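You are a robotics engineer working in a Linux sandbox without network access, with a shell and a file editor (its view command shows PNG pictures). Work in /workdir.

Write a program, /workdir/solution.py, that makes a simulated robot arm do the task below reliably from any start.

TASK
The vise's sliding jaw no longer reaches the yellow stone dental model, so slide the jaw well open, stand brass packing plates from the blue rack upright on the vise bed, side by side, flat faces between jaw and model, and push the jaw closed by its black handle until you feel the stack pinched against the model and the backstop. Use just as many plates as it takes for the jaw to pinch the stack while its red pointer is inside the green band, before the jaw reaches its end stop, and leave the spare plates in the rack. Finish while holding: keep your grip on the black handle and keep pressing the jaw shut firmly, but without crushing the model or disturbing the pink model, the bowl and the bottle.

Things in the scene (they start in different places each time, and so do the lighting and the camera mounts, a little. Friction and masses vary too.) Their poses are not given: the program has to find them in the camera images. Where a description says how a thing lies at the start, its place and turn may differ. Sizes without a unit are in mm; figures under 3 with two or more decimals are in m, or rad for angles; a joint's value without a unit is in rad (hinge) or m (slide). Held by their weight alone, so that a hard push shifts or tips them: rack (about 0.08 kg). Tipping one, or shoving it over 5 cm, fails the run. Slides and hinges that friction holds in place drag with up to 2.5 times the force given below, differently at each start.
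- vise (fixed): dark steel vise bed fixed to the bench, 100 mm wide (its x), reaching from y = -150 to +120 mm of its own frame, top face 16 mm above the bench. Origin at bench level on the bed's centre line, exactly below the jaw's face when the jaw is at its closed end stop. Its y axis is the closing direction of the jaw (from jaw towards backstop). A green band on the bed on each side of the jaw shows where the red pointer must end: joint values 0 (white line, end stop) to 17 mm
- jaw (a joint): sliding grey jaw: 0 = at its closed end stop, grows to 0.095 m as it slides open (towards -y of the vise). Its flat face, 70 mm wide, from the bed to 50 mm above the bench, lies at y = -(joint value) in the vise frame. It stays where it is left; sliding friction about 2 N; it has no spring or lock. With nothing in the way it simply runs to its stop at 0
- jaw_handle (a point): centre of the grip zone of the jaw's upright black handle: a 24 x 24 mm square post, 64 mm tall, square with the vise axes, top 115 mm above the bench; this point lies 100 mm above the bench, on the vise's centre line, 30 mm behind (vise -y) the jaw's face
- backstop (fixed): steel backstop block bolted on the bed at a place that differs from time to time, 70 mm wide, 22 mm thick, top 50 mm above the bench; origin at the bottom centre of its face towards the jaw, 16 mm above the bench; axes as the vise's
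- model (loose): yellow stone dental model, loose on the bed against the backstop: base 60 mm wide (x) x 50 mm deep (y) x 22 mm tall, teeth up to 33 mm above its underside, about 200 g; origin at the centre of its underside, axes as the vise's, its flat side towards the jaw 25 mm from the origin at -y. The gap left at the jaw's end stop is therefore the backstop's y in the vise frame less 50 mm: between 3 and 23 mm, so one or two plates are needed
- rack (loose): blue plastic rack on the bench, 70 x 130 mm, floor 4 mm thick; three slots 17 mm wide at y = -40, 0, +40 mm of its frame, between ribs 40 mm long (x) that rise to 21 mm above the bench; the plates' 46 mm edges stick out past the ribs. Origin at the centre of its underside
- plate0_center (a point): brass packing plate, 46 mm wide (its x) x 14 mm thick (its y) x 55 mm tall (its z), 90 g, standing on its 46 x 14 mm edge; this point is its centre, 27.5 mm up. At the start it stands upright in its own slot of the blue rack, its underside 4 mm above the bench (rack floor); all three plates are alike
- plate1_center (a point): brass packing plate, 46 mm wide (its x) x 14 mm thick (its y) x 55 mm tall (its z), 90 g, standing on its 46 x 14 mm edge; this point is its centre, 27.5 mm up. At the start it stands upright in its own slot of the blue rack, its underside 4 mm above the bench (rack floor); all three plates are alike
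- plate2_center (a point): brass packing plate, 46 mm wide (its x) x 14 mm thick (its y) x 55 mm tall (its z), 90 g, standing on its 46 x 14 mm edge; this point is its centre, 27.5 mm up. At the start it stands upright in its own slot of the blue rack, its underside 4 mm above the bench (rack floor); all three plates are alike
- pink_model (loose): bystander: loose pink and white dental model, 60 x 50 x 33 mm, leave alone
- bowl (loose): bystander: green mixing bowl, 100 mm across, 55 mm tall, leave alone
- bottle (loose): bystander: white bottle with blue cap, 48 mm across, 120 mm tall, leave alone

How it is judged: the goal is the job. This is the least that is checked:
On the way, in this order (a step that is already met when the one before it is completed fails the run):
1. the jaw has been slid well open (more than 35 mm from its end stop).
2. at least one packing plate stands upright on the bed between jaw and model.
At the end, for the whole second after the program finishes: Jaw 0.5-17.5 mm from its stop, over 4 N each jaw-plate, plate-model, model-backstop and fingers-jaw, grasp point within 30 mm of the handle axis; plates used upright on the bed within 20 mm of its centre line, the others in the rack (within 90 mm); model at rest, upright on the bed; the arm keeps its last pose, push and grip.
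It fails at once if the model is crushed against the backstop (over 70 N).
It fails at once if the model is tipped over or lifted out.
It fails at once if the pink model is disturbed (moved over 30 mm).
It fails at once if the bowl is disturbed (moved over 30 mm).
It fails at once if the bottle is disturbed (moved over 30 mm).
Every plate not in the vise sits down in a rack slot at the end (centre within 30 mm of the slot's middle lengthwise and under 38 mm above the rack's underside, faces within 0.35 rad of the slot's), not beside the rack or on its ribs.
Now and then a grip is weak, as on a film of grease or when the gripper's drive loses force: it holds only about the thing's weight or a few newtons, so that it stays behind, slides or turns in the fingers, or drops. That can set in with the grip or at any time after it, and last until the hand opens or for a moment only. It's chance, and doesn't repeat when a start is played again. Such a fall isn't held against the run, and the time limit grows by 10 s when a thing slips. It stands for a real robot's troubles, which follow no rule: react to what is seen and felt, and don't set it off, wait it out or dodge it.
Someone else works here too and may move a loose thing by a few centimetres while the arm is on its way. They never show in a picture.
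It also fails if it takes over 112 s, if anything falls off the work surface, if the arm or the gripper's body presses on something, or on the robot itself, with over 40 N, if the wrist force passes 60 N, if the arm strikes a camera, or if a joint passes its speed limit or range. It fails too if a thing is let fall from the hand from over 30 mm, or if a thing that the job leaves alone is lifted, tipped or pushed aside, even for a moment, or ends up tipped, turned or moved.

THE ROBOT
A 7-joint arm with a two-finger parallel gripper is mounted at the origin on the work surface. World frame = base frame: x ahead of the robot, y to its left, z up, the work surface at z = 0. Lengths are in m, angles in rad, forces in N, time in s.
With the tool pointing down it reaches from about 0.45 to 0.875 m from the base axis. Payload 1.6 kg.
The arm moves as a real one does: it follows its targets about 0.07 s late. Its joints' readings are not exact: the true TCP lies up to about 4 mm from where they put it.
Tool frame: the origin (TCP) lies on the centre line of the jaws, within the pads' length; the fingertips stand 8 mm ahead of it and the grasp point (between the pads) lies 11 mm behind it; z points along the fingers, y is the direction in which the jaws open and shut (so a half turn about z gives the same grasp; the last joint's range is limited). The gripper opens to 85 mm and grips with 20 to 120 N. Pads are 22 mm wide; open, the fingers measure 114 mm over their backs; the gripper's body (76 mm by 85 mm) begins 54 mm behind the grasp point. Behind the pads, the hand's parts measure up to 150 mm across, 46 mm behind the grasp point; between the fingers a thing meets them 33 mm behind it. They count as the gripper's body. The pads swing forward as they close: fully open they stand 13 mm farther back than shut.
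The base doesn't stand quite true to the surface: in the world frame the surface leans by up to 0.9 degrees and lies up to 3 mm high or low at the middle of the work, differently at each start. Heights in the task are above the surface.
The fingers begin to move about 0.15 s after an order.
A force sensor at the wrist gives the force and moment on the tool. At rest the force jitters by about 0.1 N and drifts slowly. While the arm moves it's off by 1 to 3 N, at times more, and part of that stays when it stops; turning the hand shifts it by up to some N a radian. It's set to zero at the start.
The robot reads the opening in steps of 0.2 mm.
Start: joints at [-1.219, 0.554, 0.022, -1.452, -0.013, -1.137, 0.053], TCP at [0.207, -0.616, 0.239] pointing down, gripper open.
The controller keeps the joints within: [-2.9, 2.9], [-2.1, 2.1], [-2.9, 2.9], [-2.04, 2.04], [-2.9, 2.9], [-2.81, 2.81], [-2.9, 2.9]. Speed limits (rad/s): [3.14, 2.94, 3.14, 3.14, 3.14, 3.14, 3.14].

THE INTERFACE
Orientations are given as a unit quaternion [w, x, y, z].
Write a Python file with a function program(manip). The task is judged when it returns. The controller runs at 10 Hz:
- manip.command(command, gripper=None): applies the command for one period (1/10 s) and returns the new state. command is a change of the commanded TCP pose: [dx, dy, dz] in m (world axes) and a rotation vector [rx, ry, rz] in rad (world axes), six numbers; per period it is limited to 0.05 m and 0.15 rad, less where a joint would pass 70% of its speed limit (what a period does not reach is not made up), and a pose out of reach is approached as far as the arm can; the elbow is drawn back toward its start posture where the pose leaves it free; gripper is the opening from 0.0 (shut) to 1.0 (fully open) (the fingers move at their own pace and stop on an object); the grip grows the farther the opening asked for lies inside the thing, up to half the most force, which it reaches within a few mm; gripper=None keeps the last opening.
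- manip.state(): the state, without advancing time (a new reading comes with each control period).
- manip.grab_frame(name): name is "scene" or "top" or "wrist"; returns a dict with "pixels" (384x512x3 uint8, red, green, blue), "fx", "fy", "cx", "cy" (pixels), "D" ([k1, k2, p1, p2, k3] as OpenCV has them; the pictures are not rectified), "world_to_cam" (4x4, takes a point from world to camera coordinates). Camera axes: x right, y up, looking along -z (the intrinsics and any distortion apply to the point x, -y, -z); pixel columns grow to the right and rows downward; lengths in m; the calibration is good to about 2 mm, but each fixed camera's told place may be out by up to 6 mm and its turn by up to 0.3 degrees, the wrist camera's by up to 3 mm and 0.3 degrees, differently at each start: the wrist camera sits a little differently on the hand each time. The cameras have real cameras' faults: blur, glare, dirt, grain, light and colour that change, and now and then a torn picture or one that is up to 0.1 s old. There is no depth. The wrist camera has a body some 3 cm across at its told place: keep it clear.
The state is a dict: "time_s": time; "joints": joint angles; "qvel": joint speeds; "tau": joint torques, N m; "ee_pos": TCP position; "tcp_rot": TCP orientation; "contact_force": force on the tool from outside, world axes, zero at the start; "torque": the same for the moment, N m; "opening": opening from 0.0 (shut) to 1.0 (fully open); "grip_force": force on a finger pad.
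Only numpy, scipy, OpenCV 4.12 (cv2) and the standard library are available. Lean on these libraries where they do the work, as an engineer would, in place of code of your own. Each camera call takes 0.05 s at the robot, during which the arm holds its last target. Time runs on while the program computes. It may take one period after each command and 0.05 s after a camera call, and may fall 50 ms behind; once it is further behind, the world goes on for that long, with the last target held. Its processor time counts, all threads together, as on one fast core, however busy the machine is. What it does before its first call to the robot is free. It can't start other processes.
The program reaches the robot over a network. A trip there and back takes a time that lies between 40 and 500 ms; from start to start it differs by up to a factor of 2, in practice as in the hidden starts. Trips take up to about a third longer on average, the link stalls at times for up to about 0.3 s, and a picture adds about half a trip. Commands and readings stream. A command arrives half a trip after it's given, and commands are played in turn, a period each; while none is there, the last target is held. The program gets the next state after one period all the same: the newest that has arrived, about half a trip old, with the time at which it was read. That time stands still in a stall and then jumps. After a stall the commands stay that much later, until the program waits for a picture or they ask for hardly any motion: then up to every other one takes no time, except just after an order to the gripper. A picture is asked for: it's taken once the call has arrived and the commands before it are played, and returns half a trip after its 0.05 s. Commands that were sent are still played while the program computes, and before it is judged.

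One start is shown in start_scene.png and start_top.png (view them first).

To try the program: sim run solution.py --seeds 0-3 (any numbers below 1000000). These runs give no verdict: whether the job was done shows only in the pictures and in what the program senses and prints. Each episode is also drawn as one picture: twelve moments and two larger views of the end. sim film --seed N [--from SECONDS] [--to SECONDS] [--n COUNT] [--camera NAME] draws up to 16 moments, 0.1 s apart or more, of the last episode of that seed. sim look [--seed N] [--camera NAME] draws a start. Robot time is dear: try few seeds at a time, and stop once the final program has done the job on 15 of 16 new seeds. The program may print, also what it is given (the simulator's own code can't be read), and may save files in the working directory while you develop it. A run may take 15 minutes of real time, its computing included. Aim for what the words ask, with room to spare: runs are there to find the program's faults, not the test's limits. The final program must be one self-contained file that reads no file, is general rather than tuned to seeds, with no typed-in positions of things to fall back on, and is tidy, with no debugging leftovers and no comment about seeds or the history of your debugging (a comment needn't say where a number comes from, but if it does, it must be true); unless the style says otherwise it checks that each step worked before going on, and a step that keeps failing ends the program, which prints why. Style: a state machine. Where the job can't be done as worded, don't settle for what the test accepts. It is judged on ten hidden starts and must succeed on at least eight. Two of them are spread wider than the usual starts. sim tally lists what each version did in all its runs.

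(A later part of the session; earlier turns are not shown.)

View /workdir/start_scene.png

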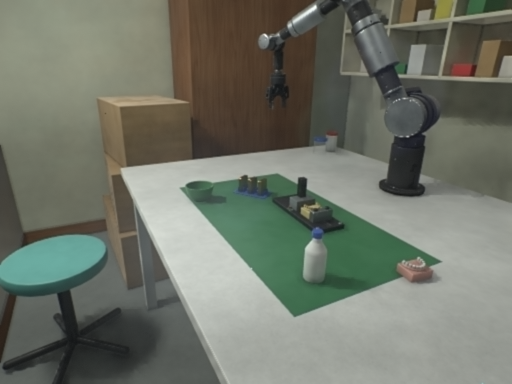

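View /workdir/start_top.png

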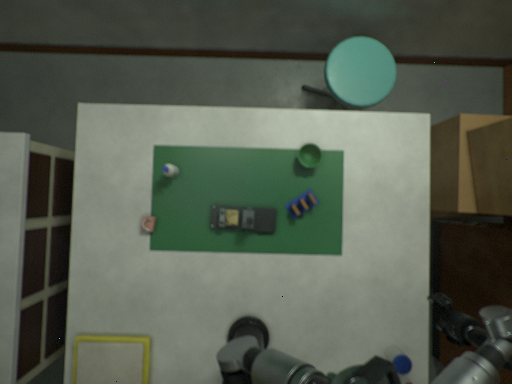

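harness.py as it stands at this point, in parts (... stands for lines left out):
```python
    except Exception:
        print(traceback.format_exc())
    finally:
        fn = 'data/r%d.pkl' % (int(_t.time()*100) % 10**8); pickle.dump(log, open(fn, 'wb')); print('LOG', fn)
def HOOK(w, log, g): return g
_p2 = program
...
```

```bash
cd /workdir; cp solution.py v1.py; cat > solution.py <<'E'
"""Pack a dental model in a sliding vise with brass plates, then hold the jaw shut.

The overhead camera finds the vise and the rack roughly; the wrist camera measures them by fitting
box models to edges. `Job` is the state machine: each state does one step, checks it and returns
the next state. Lengths are in m, angles in rad, forces in N.
"""
from collections import Counter, namedtuple
from itertools import product

import cv2
import numpy as np
from scipy.ndimage import uniform_filter1d
from scipy.optimize import least_squares
from scipy.spatial.transform import Rotation

cv2.setNumThreads(1)

UP = np.array([0.0, 0.0, 1.0])

# The things on the bench
PLATE = np.array([0.046, 0.014, 0.055])
PLATE_FLAT = PLATE[[0, 2, 1]]
PLATE_ON_SIDE = PLATE[[1, 2, 0]]
WIDTH, THICKNESS, HEIGHT = PLATE
BED_TOP = 0.016
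HANDLE_SIDE = 0.024
HANDLE_BACK = 0.030         # handle axis behind the jaw's face
POINTER_BACK = 0.031        # red pointer behind the jaw's face
RACK_FLOOR = 0.004
RIB_TOP = 0.021
SLOTS = (-0.04, 0.0, 0.04)

# The hand
STROKE = 0.085
PAD_BACK = 0.011            # grasp point behind the TCP
TIP_AHEAD = 0.008           # fingertips ahead of the TCP
FINGER_ROW = 215            # the fingers hide the wrist picture below this row
PLATE_IN_TOOL = np.array([[0.0, 1.0, 0.0], [1.0, 0.0, 0.0], [0.0, 0.0, -1.0]])

# How the job is done
WORK_CENTRE, WORK_REACH = np.array([0.62, 0.0, 0.0]), np.array([0.3, 0.55])
LOOK_Z = 0.16               # TCP height for looking at the vise and the rack
SAFE_Z = 0.135              # TCP height at which an empty hand clears the handle
GRIP_Z = 0.030              # TCP above the underside of a gripped plate
CARRY_LOW, CARRY_HIGH = 0.066, 0.135    # a carried plate's underside: beside the handle, over it
JAW_OPEN = 0.080
ONE_PLATE_GAP = 0.0123      # up to this gap one plate stops the jaw clear of its end stop
BAND = (0.0008, 0.0172)     # jaw positions accepted as inside the green band
PRESS = 20.0
FIRM_GRIP = 35.0
PICK_LEAN = 0.44            # lean of the hand when it takes a fallen plate
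MAX_SETBACKS = 4            # per kind of setback


class StepFailed(Exception):
    """The job cannot go on; the message says why."""


# ---------------------------------------------------------------- geometry

def turn(yaw):
    c, s = np.cos(yaw), np.sin(yaw)
    return np.array([[c, -s, 0.0], [s, c, 0.0], [0.0, 0.0, 1.0]])


def attitude(yaw, lean=0.0):
    """The tool pointing down, its camera side towards `yaw`, the wrist leaning to that side."""
    return Rotation.from_euler("yxz", [-lean, np.pi, yaw])


def bearing(point):
    return np.arctan2(point[1], point[0])


def aligned(yaw, reference):
    """`yaw`, give or take half turns, nearest to `reference`."""
    return reference + (yaw - reference + np.pi / 2) % np.pi - np.pi / 2


# `base` is the centre of the underside. `edges` says which edges to fit: "top", "outline", "all"
# or None for a box that only hides others. `cue` names the colour cue that shows them.
Box = namedtuple("Box", "base axes size edges cue", defaults=(None, "material"))
CORNERS = np.array(list(product((-0.5, 0.5), (-0.5, 0.5), (0, 1))))


class Frame:
    """A place on the bench and a turn about the vertical."""

    def __init__(self, origin, yaw):
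        self.origin, self.yaw, self.axes = np.array(origin, float), yaw, turn(yaw)

    def world(self, x, y, z):
        return self.origin + self.axes @ [x, y, z]

    def local(self, point):
        return (point - self.origin) @ self.axes


class Plate(Frame):
    """A plate at rest; `size` tells on which face."""

    def __init__(self, origin, yaw, size=PLATE):
        super().__init__(origin, yaw)
        self.size = size
        self.upright = size is PLATE

    def screen(self):
        return Box(self.origin, self.axes, self.size + 0.004)


class Vise(Frame):
    """The vise with its jaw position, its gap at the end stop and the model on its bed."""

    def __init__(self, values):
        super().__init__(values[:3], values[3])
        self.jaw, self.gap, self.model_x, slack, self.model_turn, *self.slope = values[4:]
        self.model_y = self.gap + 0.025 - slack
        self.model_front = self.model_y - 0.025 - 0.03 * abs(self.model_turn)

    def boxes(self):
        axes = self.axes @ np.array([[1, 0, -self.slope[0]], [0, 1, -self.slope[1]], [*self.slope, 1]])

        def box(x, y, z, size, edges, cue="material", yaw=0.0):
            return Box(self.origin + axes @ [x, y, z], axes @ turn(yaw), np.array(size), edges, cue)

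        bed = box(0, -0.015, 0, (0.1, 0.27, BED_TOP), "outline", "steel")
        jaw = box(0, -self.jaw - 0.0225, BED_TOP, (0.07, 0.045, 0.034), "outline")
        handle = box(0, -self.jaw - HANDLE_BACK, 0.05, (HANDLE_SIDE, HANDLE_SIDE, 0.065), None)
        backstop = box(0, self.gap + 0.061, BED_TOP, (0.07, 0.022, 0.034), "top")
        model = box(self.model_x, self.model_y, BED_TOP, (0.06, 0.05, 0.022), "outline", "yellow", self.model_turn)
        bands = [box(x, -0.0392, BED_TOP, (0.013, 0.0185, 0.0005), "top", "band") for x in (-0.0435, 0.0435)]
        pointers = [box(x, -self.jaw - POINTER_BACK, BED_TOP, (0.013, 0.003, 0.002), "top", "red")
                    for x in (-0.042, 0.042)]
        return [bed, jaw, handle, backstop, model, *bands, *pointers]

    def model_screen(self):
        """The model with its teeth and its reflection in the backstop."""
        return Box(self.world(self.model_x, self.model_y + 0.008, BED_TOP), turn(self.yaw + self.model_turn),
                   np.array([0.068, 0.068, 0.03]))


def hand_collides(tcp, yaw, lean, width, boxes):
    """Whether the fingers, the gripper's body or the camera would reach into one of the boxes."""
    pads = product((-0.011, 0.011), (-width / 2, width / 2, -width / 2 - 0.012, width / 2 + 0.012), (0.0, -0.015))
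    links = product((-0.015, 0.015), (-0.07, -0.05, 0.05, 0.07), (-0.06, -0.08))
    body = product(np.linspace(-0.038, 0.038, 5), np.linspace(-0.043, 0.043, 5), (-0.065, -0.085, -0.105))
    camera = product((0.065, 0.081, 0.097), (-0.04, -0.024, -0.008), (-0.12, -0.15))
    points = tcp + attitude(yaw, lean).apply([*pads, *links, *body, *camera])
    return any(np.all(abs((points - box.base) @ box.axes - UP * box.size[2] / 2) < box.size / 2, 1).any()
               for box in boxes)


# ---------------------------------------------------------------- pictures

def material(r, g, b):
    """Log colour with the hue stressed, so that shadows make weaker edges than materials do."""
    logs = np.log(cv2.merge([r, g, b]) + 25)
    return 4 * (logs + 2.5 * (logs - logs.mean(2, keepdims=True)))


def least(*channels):
    return np.clip(np.min(channels, 0), 0, None)


# Each cue is high on the thing it names, scaled so that a clear edge steps by about 1 per pixel.
CUES = {
    "material": material,
    "dark": lambda r, g, b: -np.log(g + 10),
    "steel": lambda r, g, b: -20 * np.minimum(least(g - r, g - b) / (g + 15), 0.25) - 0.25 * np.sqrt(g),
    "band": lambda r, g, b: (2 * g - r) / 25,
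    "yellow": lambda r, g, b: least(r - b, g - b) / 12,
    "blue": lambda r, g, b: 15 * np.minimum(least(b - r, b - g) / (b + 20), 0.3),
    "red": lambda r, g, b: least(r - g, r - b, r - 2 * g + b) / 12,
    "brass": lambda r, g, b: least(r - 0.9 * g, 3 * g - 2 * b - r, r - 1.3 * b) / 8,
    "warm": lambda r, g, b: np.sqrt(least(r - b)),
}


def sample(image, pixels):
    return cv2.remap(image, pixels.astype(np.float32), None, cv2.INTER_LINEAR, borderMode=cv2.BORDER_REPLICATE)


class Picture:
    """A calibrated picture, of which the rows down to `last_row` show the scene."""

    def __init__(self, frame, last_row=380):
        self.rgb = cv2.GaussianBlur(frame["pixels"].astype(np.float32), (0, 0), 0.7)
        self.to_cam = np.array(frame["world_to_cam"])
        self.eye = np.linalg.inv(self.to_cam)[:3, 3]
        self.focal = np.array([frame["fx"], frame["fy"]])
        self.middle = np.array([frame["cx"], frame["cy"]])
        self.radial = np.array(frame["D"])[[0, 1, 4]]
        self.last_row = last_row
        self.features = {}

    def project(self, points):
        """Pixels of world points in an array of any shape; tangential distortion is neglected."""
        cam = points @ self.to_cam[:3, :3].T + self.to_cam[:3, 3]
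        ray = cam[..., :2] * [1, -1] / np.maximum(-cam[..., 2:], 1e-3)
        r2 = (ray * ray).sum(-1, keepdims=True)
        k1, k2, k3 = self.radial
        return ray * (1 + r2 * (k1 + r2 * (k2 + r2 * k3))) * self.focal + self.middle

    def feature(self, cue, without=()):
        """The cue's image, with the boxes in `without` blanked out."""
        if cue not in self.features:
            self.features[cue] = CUES[cue](*cv2.split(self.rgb))
        image = self.features[cue].copy() if without else self.features[cue]
        for box in without:
            corners = self.project(box.base + (CORNERS * box.size) @ box.axes.T).clip(-5000, 5000)
            cv2.fillConvexPoly(image, cv2.convexHull(corners.round().astype(np.int32)), 0)
        return image

    def plan(self, image, centre, yaw, half, cell):
        """The image resampled on a level grid about `centre`, and the grid's world points."""
        nx, ny = (np.array(half) / cell).round().astype(int)
        y, x = np.mgrid[-ny:ny + 1, -nx:nx + 1] * cell
        points = centre + np.stack([x, y, 0 * x], -1) @ turn(yaw).T
        return sample(image, self.project(points)), points

    def find_rectangle(self, image, size, near, reach, yaws, cell, rim, hollow=False):
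        """(contrast, centre, yaw) of the level rectangle that stands out most from a rim round it."""
        pad = max(round(rim / cell), 1)
        inside = np.pad(np.ones((np.array(size[1::-1]) / cell / 2).astype(int) * 2 + 1, np.float32), pad)
        outside = 1 - inside
        if hollow:
            inside[2 * pad:-2 * pad, 2 * pad:-2 * pad] = 0
        kernel = inside / inside.sum() - outside / outside.sum()
        half = np.array(kernel.shape[::-1]) // 2
        matches = []
        for yaw in yaws:
            plan, points = self.plan(image, near, yaw, half * cell + reach, cell)
            _, contrast, _, (col, row) = cv2.minMaxLoc(cv2.matchTemplate(plan, kernel, cv2.TM_CCORR))
            matches.append((contrast, points[row + half[1], col + half[0]], yaw))
        return max(matches, key=lambda match: match[0])

    def edge_samples(self, box):
        """Points on the box's edges and the edges' directions, in the box's frame."""
        eye = (self.eye - box.base) @ box.axes
        edges = []
        if box.edges == "all":
            edges = [(axis, np.roll([0, a, b], axis) + UP / 2)
                     for axis, a, b in product(range(3), (-0.5, 0.5), (-0.5, 0.5))]
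        elif box.edges:
            for axis, side in product((0, 1), (-0.5, 0.5)):
                face_shows = box.edges == "outline" and 2 * side * eye[axis] > box.size[axis] / 2
                edges.append((1 - axis, np.eye(3)[axis] * side + UP * (not face_shows)))
        spots, ways = [np.zeros((0, 3))], [np.zeros((0, 3))]
        for axis, middle in edges:
            count = 8 if box.edges == "all" else int(np.clip(box.size[axis] / 0.002, 2, 20))
            ways.append(np.tile(np.eye(3)[axis], (count, 1)))
            spots.append((middle + np.linspace(-0.5, 0.5, count + 2)[1:-1, None] * ways[-1]) * box.size)
        return np.vstack(spots), np.vstack(ways)

    def hidden(self, points, boxes):
        hidden = np.zeros(len(points), bool)
        for box in boxes:
            start = (points - box.base) @ box.axes - UP * box.size[2] / 2
            way = (self.eye - points) @ box.axes + 1e-12
            half = box.size / 2 - 2e-4
            a, b = (-half - start) / way, (half - start) / way
            hidden |= np.maximum(a, b).min(1) > np.maximum(np.minimum(a, b).max(1), 0)
        return hidden

    def find_edges(self, box, pixels, along, reach):
        """The best edge within `reach` pixels across each predicted one: (offsets, strengths)."""
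        across = along[:, ::-1] * [1, -1]
        steps = np.arange(-reach - 0.5, reach + 0.6, 0.25)
        probes = pixels[:, None] + steps[:, None] * across[:, None]
        profile = np.mean([sample(self.feature(box.cue), probes + k * along[:, None]) for k in (-1, 0, 1)], 0)
        slope, steps = profile[:, 4:] - profile[:, :-4], steps[2:-2]
        if slope.ndim == 3:
            slope = np.linalg.norm(slope, axis=2)
        else:
            inward = self.project(box.base + box.axes[:, 2] * box.size[2]) - pixels
            slope = np.clip(slope * np.sign((inward * across).sum(1))[:, None], 0, None)
        peak = np.argmax(slope * np.exp(-0.5 * (steps / reach) ** 2), 1)
        strength = slope[np.arange(len(slope)), peak]
        crest = np.clip(slope - 0.7 * strength[:, None], 0, None) * (abs(steps - steps[peak, None]) < 1.3)
        return crest @ steps / (crest.sum(1) + 1e-9), strength

    def fit(self, shape, guess, spread, reaches=(7, 4, 3, 2, 2)):
        """Fit the boxes `shape(values)` to the picture, with `guess` +- `spread` as the prior.

        Returns the values and the share of the visible edges that the picture supports.
        """
        guess, spread = np.array(guess, float), np.array(spread, float)
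        scaled = np.zeros(len(guess))
        for reach in reaches:
            boxes = shape(guess + scaled * spread)
            samples = [self.edge_samples(box) for box in boxes]
            owner = np.repeat(np.arange(len(boxes)), [len(spots) for spots, _ in samples])

            def edge_points(x):
                placed = zip(shape(guess + x * spread), samples)
                return np.vstack([box.base + spots @ box.axes.T for box, (spots, _) in placed])

            points = edge_points(scaled)
            pixels = self.project(points)
            ways = np.vstack([ways @ box.axes.T for box, (_, ways) in zip(boxes, samples)])
            along = self.project(points + 1e-3 * ways) - pixels
            along /= np.linalg.norm(along, axis=1, keepdims=True) + 1e-9
            across = along[:, ::-1] * [1, -1]
            offset, strength = np.hstack([self.find_edges(box, pixels[owner == i], along[owner == i], reach)
                                          for i, box in enumerate(boxes) if box.edges])
            seen = ~self.hidden(points, boxes) & np.all((pixels > 3) & (pixels < [508, self.last_row]), 1)
            weight = np.clip(strength / 0.8, 0, 1) * seen * (strength > 0.2)
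            knee = max(reach / 4, 0.6)

            def misses(x):
                return ((self.project(edge_points(x)) - pixels) * across).sum(1) - offset

            def residuals(x):
                """Cauchy loss on the edges, plain squares on the prior."""
                miss = misses(x)
                return np.r_[weight * np.sign(miss) * knee * np.sqrt(np.log1p((miss / knee) ** 2)), 0.7 * x]

            scaled = least_squares(residuals, scaled, max_nfev=6).x
        support = ((weight > 0.3) & (abs(misses(scaled)) < 1)).sum() / max(seen.sum(), 12)
        return guess + scaled * spread, support


# ---------------------------------------------------------------- finding things

def spot_vise(top):
    """The vise's rough frame: from the yellow model, the long dark bed runs towards the jaw."""
    _, model, _ = top.find_rectangle(top.feature("yellow"), (0.05, 0.05), WORK_CENTRE + UP * 0.038, WORK_REACH,
                                     [0.0], 0.004, 0.02)
    model[2] = BED_TOP

    def bed_contrast(yaw):
        plan, _ = top.plan(top.feature("dark"), model + turn(yaw) @ [0, -0.11, 0], yaw, (0.08, 0.07), 0.004)
        return plan[:, 10:31].mean() - max(plan[:, :6].mean(), plan[:, -6:].mean())

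    yaw = max(np.arange(-np.pi, np.pi, 0.03), key=bed_contrast)
    return Frame(model - turn(yaw) @ [0, 0.038, BED_TOP], yaw)


def spot_rack(top):
    _, centre, _ = top.find_rectangle(top.feature("blue"), (0.09, 0.09), WORK_CENTRE + UP * 0.015, WORK_REACH,
                                      [0.0], 0.004, 0.03)
    return Frame(centre * [1, 1, 0], 0.0)


def spot_clearing(top, rack, near):
    """A bare patch of bench on which to stand a plate up; the leaning hand lies towards the frame's -x."""
    image = cv2.GaussianBlur(top.feature("material"), (0, 0), 1.0)
    slope = np.linalg.norm([cv2.Sobel(image, cv2.CV_32F, dx, 1 - dx) / 8 for dx in (0, 1)], axis=(0, 3))
    clutter = np.clip(slope - 2 * np.median(slope), 0, 0.5)

    def cost(spot):
        middle = spot.world(-0.04, 0, 0)
        plan, _ = top.plan(clutter, middle, spot.yaw, (0.12, 0.1), 0.008)
        by_rack = np.linalg.norm(middle - rack.origin) < 0.19
        return plan.mean() + by_rack + 0.01 * np.linalg.norm(spot.origin - near)

    return min((Frame(turn(angle) @ [radius, 0, near[2]], angle + side * np.pi / 2) for radius, angle, side
                in product(np.arange(0.52, 0.73, 0.04), np.arange(-0.7, 0.5, 0.06), (-1, 1))), key=cost)


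def read_pointer(pic, bed):
    """The jaw position that the red pointers show."""
    plan, points = pic.plan(pic.feature("red"), bed.world(0, -0.0785, BED_TOP + 0.002), bed.yaw, (0.047, 0.055), 0.001)
    profile = np.hstack([plan[:, :10], plan[:, -10:]]).mean(1)
    return -bed.local(points[np.argmax(uniform_filter1d(profile, 3)), 0])[1] - POINTER_BACK


def measure_vise(pic, rough, plates):
    """The vise, or None. `rough` is a rough frame or an earlier measurement."""
    screens = [plate.screen() for plate in plates]
    known, bed = isinstance(rough, Vise), rough
    if not known:
        _, centre, yaw = pic.find_rectangle(pic.feature("steel"), (0.1, 0.27), rough.world(0, -0.015, BED_TOP), 0.04,
                                            rough.yaw + np.arange(-0.2, 0.21, 0.025), 0.002, 0.008, hollow=True)
        bed = Frame(centre + turn(yaw) @ [0, 0.015, -BED_TOP], yaw)
    _, centre, yaw = pic.find_rectangle(pic.feature("yellow", screens), (0.06, 0.05), bed.world(0, 0.025, 0.038),
                                        0.04, bed.yaw + np.arange(-0.3, 0.31, 0.1), 0.002, 0.006)
    x, y, _ = bed.local(centre)
    gap = rough.gap if known else np.clip(y - 0.025, 0.003, 0.023)
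    slack = gap + 0.025 - y
    seated = slack < 0.005
    guess = [*bed.origin, bed.yaw, read_pointer(pic, bed), gap, x, 0 if seated else slack, yaw - bed.yaw, 0, 0]
    spread = [0.005, 0.005, 0.003, 0.03, 0.004, 0.004, 0.004, 0.0003 if seated else 0.004, 0.08, 0.002, 0.002]
    values, support = pic.fit(lambda v: Vise(v).boxes() + screens, guess, spread)
    return Vise(values) if support > 0.62 else None


def match_plate(pic, near, reach, yaws, size=PLATE, without=(), cell=0.001):
    """(quality, plate) for the brass top face that fits best; the quality is 0 if none does."""
    contrast, top, yaw = pic.find_rectangle(pic.feature("brass", without), size, near + UP * size[2], reach, yaws,
                                            cell, 0.004)
    values, support = pic.fit(lambda v: [Box(v[:3], turn(v[3]), size, "top")],
                              [*(top - UP * size[2]), yaw], [0.003, 0.003, 0.0005, 0.05], (3, 2))
    return contrast * support if contrast > 0.8 and support > 0.55 else 0, Plate(values[:3], values[3], size)


def find_plate(pic, near, reach, yaw, without=()):
    """The plate that stands upright about `near`, or None."""
    quality, plate = match_plate(pic, near, reach, yaw + np.array([-0.08, 0, 0.08]), without=without)
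    return plate if quality else None


def measure_rack(pic, near):
    """(rack, the plates in its slots), or None."""
    _, centre, yaw = pic.find_rectangle(pic.feature("blue"), (0.07, 0.13), near + UP * RACK_FLOOR, 0.07,
                                        np.arange(0, np.pi, 0.08), 0.003, 0.009)

    def shape(v):
        rack = Frame(v[:3], v[3])
        screens = [Plate(rack.world(0, y, RACK_FLOOR), rack.yaw).screen() for y in SLOTS]
        return [Box(rack.origin, rack.axes, np.array([0.07, 0.13, RACK_FLOOR]), "top"), *screens]

    values, support = pic.fit(shape, [*(centre - UP * RACK_FLOOR), yaw], [0.005, 0.005, 0.003, 0.08])
    if support < 0.62:
        return None
    rack = Frame(values[:3], values[3])
    plates = [find_plate(pic, rack.world(0, y, RACK_FLOOR), np.array([0.02, 0.005]), rack.yaw) for y in SLOTS]
    return rack, [plate for plate in plates if plate]


def spot_brass(pic, near, without):
    """Roughly where there is brass that the boxes in `without` do not account for, or None."""
    image = pic.feature("brass", without)
    image[pic.last_row:] = image[0] = image[:, 0] = image[:, -1] = 0
    contrast, centre, _ = pic.find_rectangle(image, (0.04, 0.04), near + UP * 0.03, 0.16, [0.0], 0.004, 0.016)
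    return centre - UP * 0.03 if contrast > 0.5 else None


def measure_stray(pic, near, floors, without):
    """The plate about `near`, on any of its faces and at any of the heights `floors`, or None."""
    matches = [match_plate(pic, np.r_[near[:2], floor], 0.03, np.arange(0, np.pi, 0.09), size, without, 0.002)
               for size, floor in product((PLATE, PLATE_ON_SIDE, PLATE_FLAT), floors)]
    quality, plate = max(matches, key=lambda match: match[0])
    return plate if quality else None


# A gripped plate: its centre in the tool frame, and the lean of the hand that stands it upright.
Hold = namedtuple("Hold", "centre lean")
GOOD_HOLD = Hold(UP * (GRIP_Z - HEIGHT / 2), 0.0)


def measure_hold(pic, tcp, tool_axes, square):
    """How the plate sits between the fingers, or None.

    With `square` it is taken not to have turned and only its top is used: close to the rack
    its face mirrors the blue and its lower edge does not show.
    """
    def shape(v):
        axes = tool_axes @ Rotation.from_euler("y", v[3]).as_matrix() @ PLATE_IN_TOOL
        return [Box(tcp + tool_axes @ v[:3] - axes[:, 2] * HEIGHT / 2, axes, PLATE, "top" if square else "all")]

    border = []
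    for t in np.linspace(-0.35, 0.35, 5):
        border += [((t, s / 2, 1), (0, s, 0)) for s in (-1, 1)] + [((s / 2, t, 1), (s, 0, 0)) for s in (-1, 1)]
        if not square:
            border += [((t, 0.5, 0), (0, 0, -2))] + [((s / 2, 0.5, 0.5 + t), (s, 0, 0)) for s in (-1, 1)]
    spots, outward = np.array(border)[:, 0] * PLATE, np.array(border)[:, 1] * 0.0012
    shifts = np.array(list(product(np.arange(-0.01, 0.0101, 0.001), np.arange(-0.004, 0.003, 0.0015),
                                   np.arange(-0.006, 0.036, 0.003))))
    matches = []
    for lean in [0.0] if square else np.arange(-0.6, 0.61, 0.06):
        box = shape([0, 0, 0, lean])[0]
        bases = (box.base + shifts @ tool_axes.T)[:, None]
        inner, outer = (sample(pic.feature("warm"), pic.project(bases + (spots + side * outward) @ box.axes.T))
                        for side in (-1, 1))
        scores = np.minimum(inner - outer, 4).mean(1) - 0.3 * abs(lean)
        matches.append((scores.max(), [*shifts[scores.argmax()], lean]))
    score, guess = max(matches)
    values, support = pic.fit(shape, guess, [0.002, 0.002, 0.003, 0.001 if square else 0.06], (2, 2))
    return Hold(values[:3], values[3]) if support > 0.55 and score > 1 else None


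# ---------------------------------------------------------------- motion

class Arm:
    """Keeps the commanded pose (target, yaw, lean) and moves it smoothly."""

    position = property(lambda self: np.array(self.state["ee_pos"]))
    rotation = property(lambda self: Rotation.from_quat(self.state["tcp_rot"], scalar_first=True))
    force = property(lambda self: np.array(self.state["contact_force"]))
    width = property(lambda self: self.state["opening"] * STROKE)
    grip = property(lambda self: self.state["grip_force"])
    time = property(lambda self: self.state["time_s"])

    def __init__(self, manip):
        self.manip = manip
        self.state = manip.state()
        self.target, self.commanded = self.position, self.rotation
        self.yaw, self.lean = bearing(self.rotation.apply([1, 0, 0])), 0.0

    def step(self, target=None, width=None):
        """One control period."""
        target = self.target if target is None else target
        wanted = attitude(self.yaw, self.lean)
        change = np.r_[target - self.target, (wanted * self.commanded.inv()).as_rotvec()]
        self.state = self.manip.command(change, None if width is None else width / STROKE)
        self.target, self.commanded = target, wanted

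    def move(self, target, yaw=None, lean=None, width=None, speed=0.35, via=(), stop=None):
        """Move past the points `via` to `target`, keeping away from the base; False if `stop()` ended it."""
        corners = np.array([self.target, *via, target])
        angles = np.array([self.yaw, self.lean])
        swing = np.array([self.yaw if yaw is None else yaw, self.lean if lean is None else lean]) - angles
        marks = np.r_[0, np.cumsum(np.linalg.norm(np.diff(corners, axis=0), axis=1) + 1e-9)]
        turned_by = marks[-2] / marks[-1] if via else 1.0
        seconds = max(1.5 * marks[-1] / speed, 1.2 * np.linalg.norm(swing) / turned_by, np.sqrt(5 * marks[-1]), 0.2)
        t = np.linspace(0, 1, int(np.ceil(10 * seconds)) + 1)
        shares = t * t * (3 - 2 * t)
        path = np.array([*(np.interp(shares * marks[-1], marks, axis) for axis in corners.T),
                         np.minimum(shares / turned_by, 1)]).T
        if via:
            path = uniform_filter1d(np.pad(path, ((1, 1), (0, 0)), "edge"), 3, axis=0, mode="nearest")
        nearest = min(np.hypot(*corners[:, :2].T).min(), 0.47)
        for *point, share in path[1:]:
            outward = max(1, nearest / np.hypot(*point[:2]))
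            self.yaw, self.lean = angles + share * swing
            self.step(np.array(point) * [outward, outward, 1], width)
            if stop and stop():
                return False
        return True

    def rise(self, height, speed=0.25, stop=None):
        return self.target[2] >= height or self.move(np.r_[self.target[:2], height], speed=speed, stop=stop)

    def settle(self, stop=None):
        """Wait until the arm has caught up with its target, or `stop()`."""
        for _ in range(15):
            self.step()
            if stop and stop() or self.near_target(0.0015, 0.006):
                return

    def near_target(self, distance, angle):
        return (np.linalg.norm(self.position - self.target) < distance
                and (self.rotation * self.commanded.inv()).magnitude() < angle)

    def arrive(self):
        """Settle in free space, making up any motion that the controller has cut short."""
        for _ in range(3):
            self.settle()
            if self.near_target(0.004, 0.03):
                return
            goal, self.target = self.target, self.position
            if not self.near_target(0.001, 0.14):
                break
            self.commanded = self.rotation
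            self.move(goal)
        raise StepFailed("the arm does not reach the pose it needs")

    def open(self, width):
        for _ in range(20):
            self.step(width=width)
            if abs(self.width - width) < 0.003:
                return

    def close_on(self, size):
        """Close the fingers; True if they then hold something of that size firmly."""
        history = []
        for _ in range(20):
            self.step(width=max(size - 0.016, 0))
            history.append((self.time, self.width))
            earlier = [width for time, width in history if time <= self.time - 0.08]
            if self.empty(size) or self.grip > 1 and earlier and abs(earlier[-1] - self.width) < 0.0005:
                break
        return self.holds(size)

    def holds(self, size):
        return abs(self.width - size) < 0.004 and self.grip > FIRM_GRIP

    def empty(self, size):
        return self.width < size - 0.008

    def touch_down(self, target, lean=None, margin=0.007):
        """Lower until the wrist feels contact, which is expected at `target`; True if it does.

        The commanded height stays within 1.6 mm of the measured one, which bounds the force
        however late the readings are.
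        """
        rest = self.force[2]

        def touches():
            return self.force[2] - rest > 4

        self.move(target + UP * margin, lean=lean, speed=0.08, stop=touches)
        self.settle(touches)
        lag = np.clip(self.target[2] - self.position[2], -0.001, 0.001)
        for _ in range(100):
            if touches():
                self.step(np.r_[self.target[:2], self.position[2] + lag])
                return True
            if self.target[2] < target[2] - 0.009:
                break
            height = np.clip(self.position[2] + lag - 0.0016, self.target[2] - 0.0007, self.target[2])
            self.step(np.r_[self.target[:2], height])
        return False

    def nudge(self, way, distance, rest):
        """One period along a guide, giving way to the forces across it."""
        across = self.force - rest - way * ((self.force - rest) @ way)
        self.step(self.target + way * distance + np.clip(across * [2e-5, 2e-5, 8e-6], -3e-4, 3e-4))

    def slide(self, way, distance, speed, rest):
        """Slide along a guide, stopping short if something resists."""
        t = np.linspace(0, 1, int(15 * distance / speed) + 3)
        for advance in np.diff(distance * t * t * (3 - 2 * t)):
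            self.nudge(way, advance, rest)
            if (rest - self.force) @ way > 14:
                return

    def press(self, way, rest, stop):
        """Push along a guide; True once the push is steady at PRESS."""
        steady_since = self.time
        for _ in range(100):
            shortfall = PRESS - (rest - self.force) @ way
            self.nudge(way, np.clip(shortfall * 4e-5, -0.0005, 0.0007), rest)
            if stop():
                break
            if abs(shortfall) > 3:
                steady_since = self.time
            elif self.time - steady_since > 0.45:
                return True
        return False

    def picture(self, last_row=FINGER_ROW):
        frame = self.manip.grab_frame("wrist")
        self.state = self.manip.state()
        return Picture(frame, last_row)

    def measure(self, reader, last_row=FINGER_ROW):
        """What `reader` makes of a wrist picture, with up to three tries; None if it makes out nothing."""
        for _ in range(3):
            self.arrive()
            result = reader(self.picture(last_row))
            if result is not None:
                return result
        return None


# ---------------------------------------------------------------- the job

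class Job:
    """The state machine.

    survey -> inspect_vise -> open_jaw -> inspect_vise -> for each plate (inspect_rack -> pick_plate
    -> carry_plate -> set_plate) -> inspect_vise -> close_jaw -> confirm_pinch.
    A lost plate leads through find_stray and, if it has fallen over, lift_fallen -> stand_plate.
    """

    def __init__(self, manip):
        self.arm = Arm(manip)
        self.top = self.vise = self.rack = None
        self.plate = self.hold = None   # the plate being fetched, and how it sits in the hand
        self.spare, self.packed = [], []
        self.gaps = []
        self.needed = 1
        self.one_was_short = False
        self.jaw_pulled = False
        self.last_seen = None           # where to start looking for a lost plate
        self.rest = None                # wrist force before the handle was gripped
        self.setbacks = Counter()

    def run(self):
        state = self.survey
        try:
            while state:
                print(f"{self.arm.time:5.1f} s  {state.__name__}")
                state = state()
        except StepFailed as failure:
            print(f"Giving up: {failure}.")

    def retry(self, reason, state):
        print(f"         setback: {reason}")
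        self.setbacks[reason] += 1
        if self.setbacks[reason] > MAX_SETBACKS:
            raise StepFailed(f"{reason}, time after time")
        return state

    # -- looking

    def survey(self):
        self.top = Picture(self.arm.manip.grab_frame("top"))
        self.vise, self.rack = spot_vise(self.top), spot_rack(self.top)
        return self.inspect_vise

    def step_aside(self):
        """Take the arm out of the overhead camera's view of the work."""
        self.arm.rise(0.2)
        self.arm.move(turn(-1.1) @ [0.6, 0, 0.24], -1.1, 0.0)
        return self.survey

    def inspect_vise(self):
        """Measure the vise, check the plates in it and decide what comes next."""
        arm = self.arm
        arm.rise(SAFE_Z)
        arm.move(self.vise.world(0, -0.015, LOOK_Z), aligned(self.vise.yaw, bearing(self.vise.origin)), 0.0, STROKE)

        def reader(pic):
            vise = measure_vise(pic, self.vise, self.packed)
            return vise and (vise, pic)

        found = arm.measure(reader)
        if found is None:
            return self.retry("the vise cannot be made out", self.step_aside)
        self.vise, pic = found
        self.gaps.append(self.vise.gap)
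        self.needed = 1 if np.median(self.gaps) < ONE_PLATE_GAP and not self.one_was_short else 2
        if self.vise.jaw < JAW_OPEN - 0.012:
            return self.retry("the jaw did not open", self.open_jaw) if self.jaw_pulled else self.open_jaw
        self.jaw_pulled = False
        for plate in list(self.packed):
            seen = self.find_packed(pic, plate) or arm.measure(lambda again: self.find_packed(again, plate))
            self.packed.remove(plate)
            if seen is None:
                self.last_seen = plate.origin
                return self.retry("a plate no longer stands in the vise", self.find_stray)
            self.packed.append(seen)
        return self.close_jaw if len(self.packed) >= self.needed else self.inspect_rack

    def find_packed(self, pic, plate):
        """`plate` as the picture shows it, if it stands in line on the bed, or None."""
        others = [Box(other.world(0, 0, HEIGHT), other.axes, PLATE * [1, 1, 0])
                  for other in self.packed if other is not plate]
        near = np.r_[plate.origin[:2], self.vise.origin[2] + BED_TOP]
        seen = find_plate(pic, near, np.array([0.014, 0.009]), self.vise.yaw, [self.vise.model_screen(), *others])
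        return seen if seen and self.in_line(seen) else None

    def in_line(self, plate):
        x, y, z = self.vise.local(plate.origin)
        return (plate.upright and abs(x) < 0.016 and -self.vise.jaw < y < self.vise.model_front and z > BED_TOP / 2
                and abs(aligned(plate.yaw - self.vise.yaw, 0)) < 0.2)

    def inspect_rack(self):
        arm = self.arm
        yaw = bearing(self.rack.origin) + np.pi / 2
        arm.rise(SAFE_Z)
        arm.move(self.rack.origin + turn(yaw) @ [-0.04, 0, LOOK_Z], yaw, 0.0, 0.07)

        def reader(pic):
            found = measure_rack(pic, self.rack.origin)
            if found:
                self.rack, self.spare = found
            return True if found and len(self.spare) + len(self.packed) >= 3 else None

        earlier = self.rack
        if arm.measure(reader):
            self.plate = min(self.spare, key=lambda plate: np.linalg.norm(plate.origin - self.vise.origin))
            self.spare.remove(self.plate)
            return self.pick_plate
        if self.rack is earlier:
            return self.retry("the rack cannot be made out", self.step_aside)
        self.last_seen = self.rack.origin
        return self.retry("a plate is missing from the rack", self.find_stray)

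    # -- the jaw

    def take_handle(self):
        """Grip the handle with one pad in front of it and one behind; True if the grip is firm."""
        arm, vise = self.arm, self.vise
        y = -vise.jaw - HANDLE_BACK - 0.001
        arm.move(vise.world(0, y, SAFE_Z), aligned(vise.yaw, arm.yaw), width=0.06)
        arm.move(vise.world(0, y, 0.1 - PAD_BACK), speed=0.15)
        arm.arrive()
        self.rest = arm.force
        return arm.close_on(HANDLE_SIDE)

    def open_jaw(self):
        arm, way = self.arm, -self.vise.axes[:, 1]
        if not self.take_handle():
            arm.open(0.055)
            return self.retry("no firm grip on the handle", self.inspect_vise)
        arm.slide(way, JAW_OPEN - self.vise.jaw, 0.1, self.rest)
        for _ in range(2):
            arm.nudge(way, 0, self.rest)
        arm.open(0.05)
        self.jaw_pulled = True
        return self.inspect_vise

    def pinch_position(self):
        """Where the jaw should come to rest on the plates now in the vise."""
        return len(self.packed) * THICKNESS - np.median(self.gaps)

    def close_jaw(self):
        arm, vise, way = self.arm, self.vise, self.vise.axes[:, 1]
        if not self.take_handle():
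            arm.open(0.055)
            return self.retry("no firm grip on the handle", self.inspect_vise)
        arm.slide(way, vise.jaw - self.pinch_position() - 0.002, 0.04, self.rest)
        self.packed.sort(key=lambda plate: -vise.local(plate.origin)[1])
        self.packed = [Plate(vise.world(vise.local(plate.origin)[0], vise.gap - (i + 0.5) * THICKNESS, BED_TOP),
                             vise.yaw) for i, plate in enumerate(self.packed)]
        return self.confirm_pinch

    def confirm_pinch(self):
        """Press, read the pointer, and finish only while the push and the grip are firm."""
        arm, way = self.arm, self.vise.axes[:, 1]

        def weak():
            return not arm.holds(HANDLE_SIDE)

        seen = None
        for _ in range(3):
            if seen is None and arm.press(way, self.rest, weak):
                seen = measure_vise(arm.picture(FINGER_ROW - 10), self.vise, self.packed)
        if weak():
            self.ease_off()
            arm.open(0.04)
            arm.close_on(HANDLE_SIDE)
            return self.retry("the grip on the handle went weak", self.confirm_pinch)
        if seen is None:
            return self.reopen("the pinch cannot be confirmed")
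        if seen.jaw < BAND[0]:
            self.one_was_short = True
            return self.reopen("the jaw ran to its end stop")
        if seen.jaw > min(BAND[1], self.pinch_position() + 0.003):
            return self.reopen("the jaw stopped too early")
        arm.step()
        push = (self.rest - arm.force) @ way
        if weak() or push < PRESS - 5:
            return self.retry("the push did not last", self.confirm_pinch)
        print(f"Done: {len(self.packed)} plate(s), pointer {1000 * seen.jaw:.1f} mm from the end stop, "
              f"pressing with {push:.0f} N.")
        return None

    def ease_off(self):
        self.arm.move(self.arm.position)
        self.arm.settle()

    def reopen(self, reason):
        self.ease_off()
        self.arm.open(0.04)
        return self.retry(reason, self.inspect_vise)

    # -- the plates

    def read_hold(self, square=False):
        arm = self.arm
        return arm.measure(lambda pic: measure_hold(pic, arm.position, arm.rotation.as_matrix(), square), 275)

    def obstacles(self):
        return self.vise.boxes() + [plate.screen() for plate in self.packed + self.spare]

    def pick_plate(self):
        """Grip a standing plate by its narrow edges and see that it comes along."""
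        arm, rough = self.arm, self.plate
        yaw = aligned(rough.yaw + np.pi / 2, bearing(rough.origin) + 0.5)
        arm.move(rough.world(0, 0, 0.085), yaw, 0.0, 0.07)
        others = [self.vise.model_screen()]
        plate = arm.measure(lambda pic: find_plate(pic, rough.origin, 0.012, rough.yaw, others))
        if plate is None:
            return self.retry("the plate is no longer where it was", self.inspect_rack)
        self.plate, grasp = plate, plate.world(0, 0, GRIP_Z)
        arm.move(grasp, aligned(plate.yaw + np.pi / 2, yaw), speed=0.12)
        arm.arrive()
        if arm.close_on(WIDTH):
            arm.move(grasp + UP * 0.014, speed=0.08)
            slid = (self.read_hold(square=True) or GOOD_HOLD).centre[2] - GOOD_HOLD.centre[2]
            if slid < 0.009 and arm.holds(WIDTH):
                return self.carry_plate
            if not arm.empty(WIDTH) and slid < 0.009:
                arm.move(grasp + UP * (max(slid, 0) + 0.004), speed=0.05)
                arm.settle()
        arm.open(0.07)
        arm.rise(plate.origin[2] + 0.085)
        return self.retry("no firm grip on the plate", self.pick_plate)

    def next_spot(self):
        """Where the next plate goes: in line with the model, with room for the pads."""
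        vise = self.vise
        y = min([vise.model_front - 0.017] + [vise.local(plate.origin)[1] - 0.026 for plate in self.packed])
        return np.clip(vise.model_x / 2, -0.008, 0.008), y

    def carry_plate(self):
        """Carry the plate low, round the handle and edge first into the gap; failing that, over the top."""
        arm, vise = self.arm, self.vise
        x, y = self.next_spot()
        start = vise.local(arm.target)
        sides = [side for side in np.copysign(0.09, [start[0], -start[0]])
                 if min(np.hypot(*vise.world(side, along, 0)[:2]) for along in (-0.15, y)) > 0.45]
        low = sides and start[1] < -0.17
        height = GRIP_Z + (CARRY_LOW if low else CARRY_HIGH)
        via = [vise.world(sides[0], along, height) for along in (-0.15, y)] if low else []
        floor = self.rack.origin[2] if low else vise.origin[2]
        yaw = aligned(vise.yaw + np.pi / 2, bearing(vise.origin) + 0.7)

        def lost():
            return arm.empty(WIDTH)

        if (arm.rise(floor + height, 0.15, lost)
                and arm.move(vise.world(x, y, height), yaw, speed=0.3, via=via, stop=lost)
                and (low or arm.move(vise.world(x, y, GRIP_Z + CARRY_LOW), speed=0.15, stop=lost))):
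            return self.set_plate
        return self.dropped()

    def dropped(self):
        self.last_seen = self.arm.position
        return self.retry("the plate slipped out of the hand", self.find_stray)

    def put_down(self, spot, hold, margin=0.007):
        """Stand the gripped plate on `spot` and let go."""
        arm = self.arm
        lean = hold.lean if abs(hold.lean) > 0.08 else 0.0
        arm.touch_down(spot + UP * HEIGHT / 2 - attitude(arm.yaw, lean).apply(hold.centre * [1, 0, 1]), lean, margin)
        arm.open(min(max(arm.width, WIDTH) + 0.02, STROKE))

    def set_plate(self):
        arm, vise = self.arm, self.vise
        hold = self.read_hold()
        if arm.empty(WIDTH):
            return self.dropped()
        if hold and abs(hold.lean) > 0.3:
            self.hold = hold
            return self.retry("the plate turned in the fingers", self.stand_plate)
        spot = vise.world(*self.next_spot(), BED_TOP)
        self.put_down(spot, hold or GOOD_HOLD, 0.007 if hold else 0.03)
        arm.move(spot + UP * 0.085, lean=0.0, speed=0.2)
        plate = arm.measure(lambda pic: self.find_packed(pic, Plate(spot, vise.yaw)))
        if plate is None:
            self.last_seen = spot
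            return self.retry("the plate does not stand on the bed", self.find_stray)
        self.packed.append(plate)
        return self.inspect_vise if len(self.packed) >= self.needed else self.inspect_rack

    # -- a lost plate

    def look_down_on(self, point, height):
        """Bring the wrist camera straight above `point`."""
        yaw = bearing(point) + np.copysign(np.pi / 2, self.arm.yaw - bearing(point) + 0.5)
        target = np.r_[point[:2], height] - turn(yaw) @ [0.081, 0.024, 0]
        target[:2] *= np.clip(np.hypot(*target[:2]), 0.45, 0.82) / np.hypot(*target[:2])
        self.arm.move(target, yaw, 0.0, 0.07)

    def floors_at(self, point):
        """The heights at which a plate may rest about `point`."""
        bench = self.vise.origin[2]
        on_vise = abs(self.vise.local(point)[:2] - [0, -0.015]) - [0.05, 0.135]
        if on_vise.max() < 0:
            return [bench + BED_TOP]
        if np.all(abs(self.rack.local(point)[:2]) < [0.035, 0.065]):
            return self.rack.origin[2] + np.array([RACK_FLOOR, RIB_TOP])
        nearer = min(self.vise, self.rack, key=lambda frame: np.linalg.norm(frame.origin - point))
        return [nearer.origin[2]]

    def find_stray(self):
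        """Find the plate that is neither in the vise nor in the rack and see how it lies."""
        arm, vise = self.arm, self.vise
        known = [vise.model_screen()] + [plate.screen() for plate in self.packed + self.spare]
        arm.open(0.07)
        arm.rise(SAFE_Z)
        for place in (self.last_seen, vise.origin, (vise.origin + self.rack.origin) / 2, self.rack.origin):
            self.look_down_on(place, LOOK_Z)
            arm.arrive()
            spot = spot_brass(arm.picture(), place * [1, 1, 0], known)
            if spot is None:
                continue
            self.look_down_on(spot, SAFE_Z)
            plate = arm.measure(lambda pic: measure_stray(pic, spot, self.floors_at(spot), known))
            if plate:
                break
        else:
            raise StepFailed("the lost plate is out of sight or rests on no face")
        self.plate = plate
        if not plate.upright:
            return self.lift_fallen
        last = len(self.packed) + 1 >= self.needed
        if self.in_line(plate) and (last or vise.local(plate.origin)[1] > 0.055 - vise.jaw):
            self.packed.append(plate)
            return self.inspect_vise
        yaw = aligned(plate.yaw + np.pi / 2, bearing(plate.origin) + 0.5)
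        if hand_collides(plate.world(0, 0, GRIP_Z), yaw, 0.0, 0.07, self.obstacles()):
            raise StepFailed("the lost plate stands where the hand does not fit")
        arm.move(np.r_[plate.origin[:2], SAFE_Z], yaw)
        return self.pick_plate

    def lift_fallen(self):
        """Take a fallen plate by one end with the hand leaning, so that a quarter turn stands it up."""
        arm, plate = self.arm, self.plate
        across, _, high = plate.size
        opening = across + 0.016
        outward = aligned(plate.yaw + np.pi / 2, bearing(plate.origin))
        for yaw, along in product((outward, outward - np.copysign(np.pi, outward - bearing(plate.origin))),
                                  (0.012, 0.004)):
            tips = plate.origin + turn(yaw) @ [along, 0, max(high - 0.024, 0.004)]
            grasp = tips - attitude(yaw, PICK_LEAN).apply(UP * TIP_AHEAD)
            if (abs(yaw - bearing(plate.origin)) < 2.1
                    and not hand_collides(grasp + UP * 0.003, yaw, PICK_LEAN, opening, self.obstacles())):
                break
        else:
            raise StepFailed("the fallen plate lies where the hand does not fit")
        arm.move(np.r_[grasp[:2], SAFE_Z + 0.02], yaw, PICK_LEAN, opening)
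        arm.move(grasp + UP * 0.02, speed=0.2)
        if plate.size is PLATE_FLAT and arm.touch_down(grasp - UP * 0.003):
            arm.move(arm.target + UP * 0.004)
        else:
            arm.move(grasp, speed=0.08)
        arm.arrive()
        centre = arm.rotation.inv().apply(plate.world(0, 0, high / 2) - arm.position)
        self.hold, self.last_seen = Hold(centre, PICK_LEAN - np.pi / 2), plate.origin
        if not arm.close_on(across):
            return self.retry("no firm grip on the fallen plate", self.find_stray)
        return self.stand_plate

    def stand_plate(self):
        """Stand the plate on a bare patch of bench, to be gripped afresh from above."""
        arm, across = self.arm, self.arm.width
        spot = spot_clearing(self.top, self.rack, np.r_[arm.target[:2], self.vise.origin[2]])

        def lost():
            return arm.empty(across)

        if not (arm.rise(0.18, 0.2, lost)
                and arm.move(spot.world(0, 0, 0.18), spot.yaw, self.hold.lean, stop=lost)
                and arm.move(spot.world(0, 0, 0.085), speed=0.2, stop=lost)):
            return self.dropped()
        self.put_down(spot.origin, self.hold, 0.012)
        arm.move(arm.target - arm.commanded.apply(UP * 0.04), speed=0.15)
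        self.last_seen = spot.origin
        return self.find_stray


def program(manip):
    Job(manip).run()
E
cat > harness.py <<'E'

_program = program
DROP = None
def _wrap(name, fmt):
    f = globals()[name]
    def g(*a, **k):
        r = f(*a, **k); t = fmt(r)
        if t: print('      #', name, t)
        return r
    globals()[name] = g
_fit = Picture.fit
_sup = [0]
def _f(self, *a, **k):
    r = _fit(self, *a, **k); _sup[0] = round(r[1], 2); return r
Picture.fit = _f
_wrap('measure_vise', lambda v: f'{_sup[0]} ' + ('None' if v is None else '%s yaw %.3f q %.1f gap %.1f mx %.1f' % (v.origin, v.yaw, v.jaw*1e3, v.gap*1e3, v.model_x*1e3)))
_wrap('measure_hold', lambda h: f'{_sup[0]} ' + ('None' if h is None else '%s %.2f' % (h.centre*1e3, h.lean)))
_wrap('measure_stray', lambda p: 'None' if p is None else '%s %.2f %s' % (p.origin, p.yaw, p.size))
_wrap('spot_brass', str)
_wrap('spot_clearing', lambda p: '%s %.2f' % (p.origin, p.yaw))
_wrap('find_plate', lambda p: f'None {_sup[0]}' if p is None else (f'low {_sup[0]}' if _sup[0] < .75 else ''))
_wrap('measure_rack', lambda p: 'None' if p is None else '%s %.2f n%d' % (p[0].origin, p[0].yaw, len(p[1])))
def program(manip):
    import pickle, traceback, time as _t
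    np.set_printoptions(precision=3, suppress=True, linewidth=170)
    log = {'steps': [], 'frames': []}
    class W:
        cum = np.zeros(3)
        def state(s): return manip.state()
        def command(s, c, gripper=None):
            gripper = HOOK(s, log, gripper)
            st = manip.command(c, gripper); s.cum = s.cum + c[:3]
            log['steps'].append(dict(st, cum=s.cum, g=gripper)); return st
        def grab_frame(s, n):
            f = manip.grab_frame(n); log['frames'].append(dict(f, name=n, s=manip.state(), i=len(log['steps']))); return f
    try:
        _program(W())
    except Exception:
        print(traceback.format_exc())
    finally:
        fn = 'data/r%d.pkl' % (int(_t.time()*1000) % 10**9); pickle.dump(log, open(fn, 'wb')); print('LOG', fn)
def HOOK(w, log, g): return g
E
cat > t9.py <<'E'
exec(open('solution.py').read()+open('harness.py').read())
import pickle,glob,sys
np.set_printoptions(precision=3,suppress=True,linewidth=170)
for fn in sys.argv[1:]:
    F=pickle.load(open(fn,'rb'))['frames']; top=Picture(F[0]); v=spot_vise(top); rk=spot_rack(top); print(fn); spot_clearing(top,rk,(v.origin+rk.origin)/2)
    for i,f in enumerate(F[1:],1):
        s=f['s']; R=Rotation.from_quat(s['tcp_rot'],scalar_first=True).as_matrix(); yaw=np.arctan2(R[1,0],R[0,0])
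        if abs(s['opening']*85-45)<2 and s['grip_force']>3: measure_hold(Picture(f,275),s['ee_pos'],R,s['ee_pos'][2]<.07)
        elif abs(yaw-v.yaw)<.15 and s['opening']>.95: v=measure_vise(Picture(f,215),v,[]) or v
        elif s['ee_pos'][2]>.14: measure_rack(Picture(f,215),rk.origin)
E
python3 t9.py $(grep -o 'data/r.*pkl' out.txt)
```

```text
data/r22435302.pkl
      # spot_clearing [ 0.551 -0.464  0.   ] 0.87
      # measure_vise 0.84 [ 0.569  0.175 -0.001] yaw -0.252 q 7.3 gap 11.0 mx 0.9
      # measure_vise 0.85 [ 0.569  0.175 -0.001] yaw -0.251 q 79.1 gap 10.8 mx 0.5
      # measure_rack [ 0.488 -0.112  0.003] 0.79 n3
      # measure_hold 0.93 [-1.435 -1.401  4.973] 0.00
      # measure_hold 0.83 [-1.956 -1.308  5.779] 0.00
      # measure_hold 0.85 [-3.155 -0.958  7.756] 0.00
      # measure_hold 0.83 [-2.369 -1.263  6.68 ] 0.00
data/r22435088.pkl
      # spot_clearing [0.638 0.051 0.   ] 1.65
      # measure_vise 0.8 [ 0.467  0.254 -0.001] yaw -0.132 q 8.4 gap 9.9 mx -6.6
      # measure_vise 0.87 [ 0.467  0.254 -0.001] yaw -0.130 q 78.2 gap 10.1 mx -3.7
      # measure_rack [ 0.58  -0.226 -0.004] 2.85 n3
      # measure_hold 0.94 [-0.751 -0.914  4.155] -0.00
      # measure_hold 0.94 [-1.324 -0.805  5.924] 0.01
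      # measure_vise 0.85 [ 0.467  0.253 -0.001] yaw -0.130 q 78.3 gap 10.1 mx -3.7
data/r22436356.pkl
      # spot_clearing [ 0.551 -0.464  0.   ] 0.87
      # measure_vise 0.86 [0.598 0.17  0.004] yaw -0.074 q 2.9 gap 15.7 mx 1.2
      # measure_vise 0.88 [0.598 0.17  0.004] yaw -0.077 q 79.2 gap 15.6 mx 1.2
      # measure_rack [ 0.644 -0.249  0.004] 2.44 n3
      # measure_hold 0.87 [-1.623 -0.975  5.514] -0.00
      # measure_hold 0.86 [-2.647 -0.899  6.337] 0.00
      # find_plate None 0.7
      # measure_rack [ 0.643 -0.25   0.005] 2.44 n2
      # measure_hold 0.93 [-0.584 -1.373  3.822] -0.00
      # measure_hold 0.96 [-1.701 -0.553  5.413] -0.03
      # measure_vise 0.79 [0.598 0.169 0.004] yaw -0.078 q 78.7 gap 15.9 mx -8.5
data/r22436594.pkl
      # spot_clearing [0.483 0.193 0.   ] -1.19
      # measure_vise 0.95 [0.651 0.127 0.003] yaw -0.164 q 6.3 gap 20.3 mx 2.2
      # measure_vise 0.95 [0.651 0.127 0.002] yaw -0.163 q 75.7 gap 20.2 mx 2.0
      # measure_rack [ 0.414 -0.243 -0.001] 0.28 n3
      # measure_hold 1.0 [-2.2   -2.682  4.388] 0.00
      # measure_hold 0.98 [-2.092 -2.696  4.18 ] 0.00
      # measure_hold 0.96 [-1.681 -2.626  3.644] 0.00
      # measure_hold 0.86 [-2.735 -2.086  4.658] 0.00
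      # find_plate None 0.41
      # measure_rack [ 0.414 -0.243 -0.001] 0.29 n2
      # measure_hold 0.91 [-2.042 -2.652  4.559] 0.00
      # measure_hold 0.83 [-1.994 -2.634  4.29 ] 0.00
data/r22438281.pkl
      # spot_clearing [ 0.625 -0.14   0.   ] -1.79
      # measure_vise 0.92 [ 0.53   0.185 -0.   ] yaw 0.167 q 3.8 gap 11.0 mx -3.1
      # measure_vise 0.92 [ 0.53   0.185 -0.001] yaw 0.168 q 78.7 gap 10.8 mx -3.1
      # measure_rack [ 0.469 -0.289  0.002] 2.83 n3
      # measure_hold 0.98 [-0.458 -2.941  3.428] -0.00
      # measure_hold 0.98 [-0.755 -2.685  3.738] -0.00
      # measure_hold 1.0 [-1.928 -2.88   5.202] -0.00
      # measure_vise 0.94 [ 0.53   0.185 -0.001] yaw 0.168 q 78.8 gap 10.9 mx -3.0
data/r22439282.pkl
      # spot_clearing [ 0.551 -0.464  0.   ] 0.87
      # measure_vise 0.89 [ 0.612  0.113 -0.001] yaw 0.162 q 2.2 gap 21.6 mx -3.8
      # measure_vise 0.88 [ 0.612  0.113 -0.002] yaw 0.161 q 81.9 gap 21.6 mx -4.0
      # measure_rack [ 0.624 -0.267  0.002] 2.74 n3
      # measure_hold 1.0 [-1.658  0.024  5.027] -0.00
      # measure_hold 1.0 [-2.44  -0.352  5.64 ] -0.01
      # find_plate None 0.22
      # measure_rack [ 0.624 -0.268  0.002] 2.74 n2
      # measure_hold 1.0 [-1.618  0.023  4.48 ] -0.00
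      # measure_hold 1.0 [-2.612 -0.143  5.414] -0.02
      # measure_vise 0.86 [ 0.611  0.113 -0.003] yaw 0.162 q 82.0 gap 21.7 mx -4.2
      # measure_vise 0.88 [ 0.611  0.113 -0.003] yaw 0.162 q 81.9 gap 21.7 mx -4.1
      # measure_vise 0.81 [ 0.612  0.113 -0.002] yaw 0.161 q 81.8 gap 21.7 mx -7.3
      # measure_vise 0.85 [ 0.612  0.113 -0.003] yaw 0.162 q 81.9 gap 21.8 mx -4.1
data/r22438884.pkl
      # spot_clearing [0.494 0.164 0.   ] -1.25
      # measure_vise 0.88 [ 0.661  0.203 -0.001] yaw -0.207 q 10.6 gap 5.3 mx -0.1
      # measure_vise 0.91 [ 0.661  0.203 -0.001] yaw -0.210 q 74.9 gap 5.2 mx -0.3
      # measure_rack [ 0.532 -0.216  0.001] 2.81 n3
      # measure_hold 0.98 [-0.783 -3.787  4.702] -0.00
      # measure_hold 1.0 [-1.992 -3.79   5.933] -0.00
      # measure_vise 0.89 [ 0.661  0.203 -0.001] yaw -0.210 q 74.8 gap 5.3 mx -0.3
data/r22439993.pkl
      # spot_clearing [0.627 0.127 0.   ] -1.37
      # measure_vise 0.88 [ 0.423  0.235 -0.007] yaw -0.284 q 10.1 gap 21.8 mx 3.9
      # measure_vise 0.81 [ 0.422  0.234 -0.009] yaw -0.284 q 81.6 gap 21.9 mx 0.9
      # measure_rack [ 0.539 -0.317 -0.   ] 2.85 n3
      # measure_hold 0.96 [ 0.865 -1.349  3.97 ] -0.00
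      # measure_hold 0.99 [-1.068 -0.954  5.66 ] -0.01
      # find_plate None 0.41
      # measure_rack [ 0.539 -0.317 -0.001] 2.85 n2
      # measure_hold 0.96 [ 0.814 -1.466  4.483] -0.00
      # measure_hold 0.96 [-1.077 -0.812  5.873] -0.02
      # measure_vise 0.83 [ 0.423  0.234 -0.008] yaw -0.285 q 81.4 gap 21.9 mx 3.8
```

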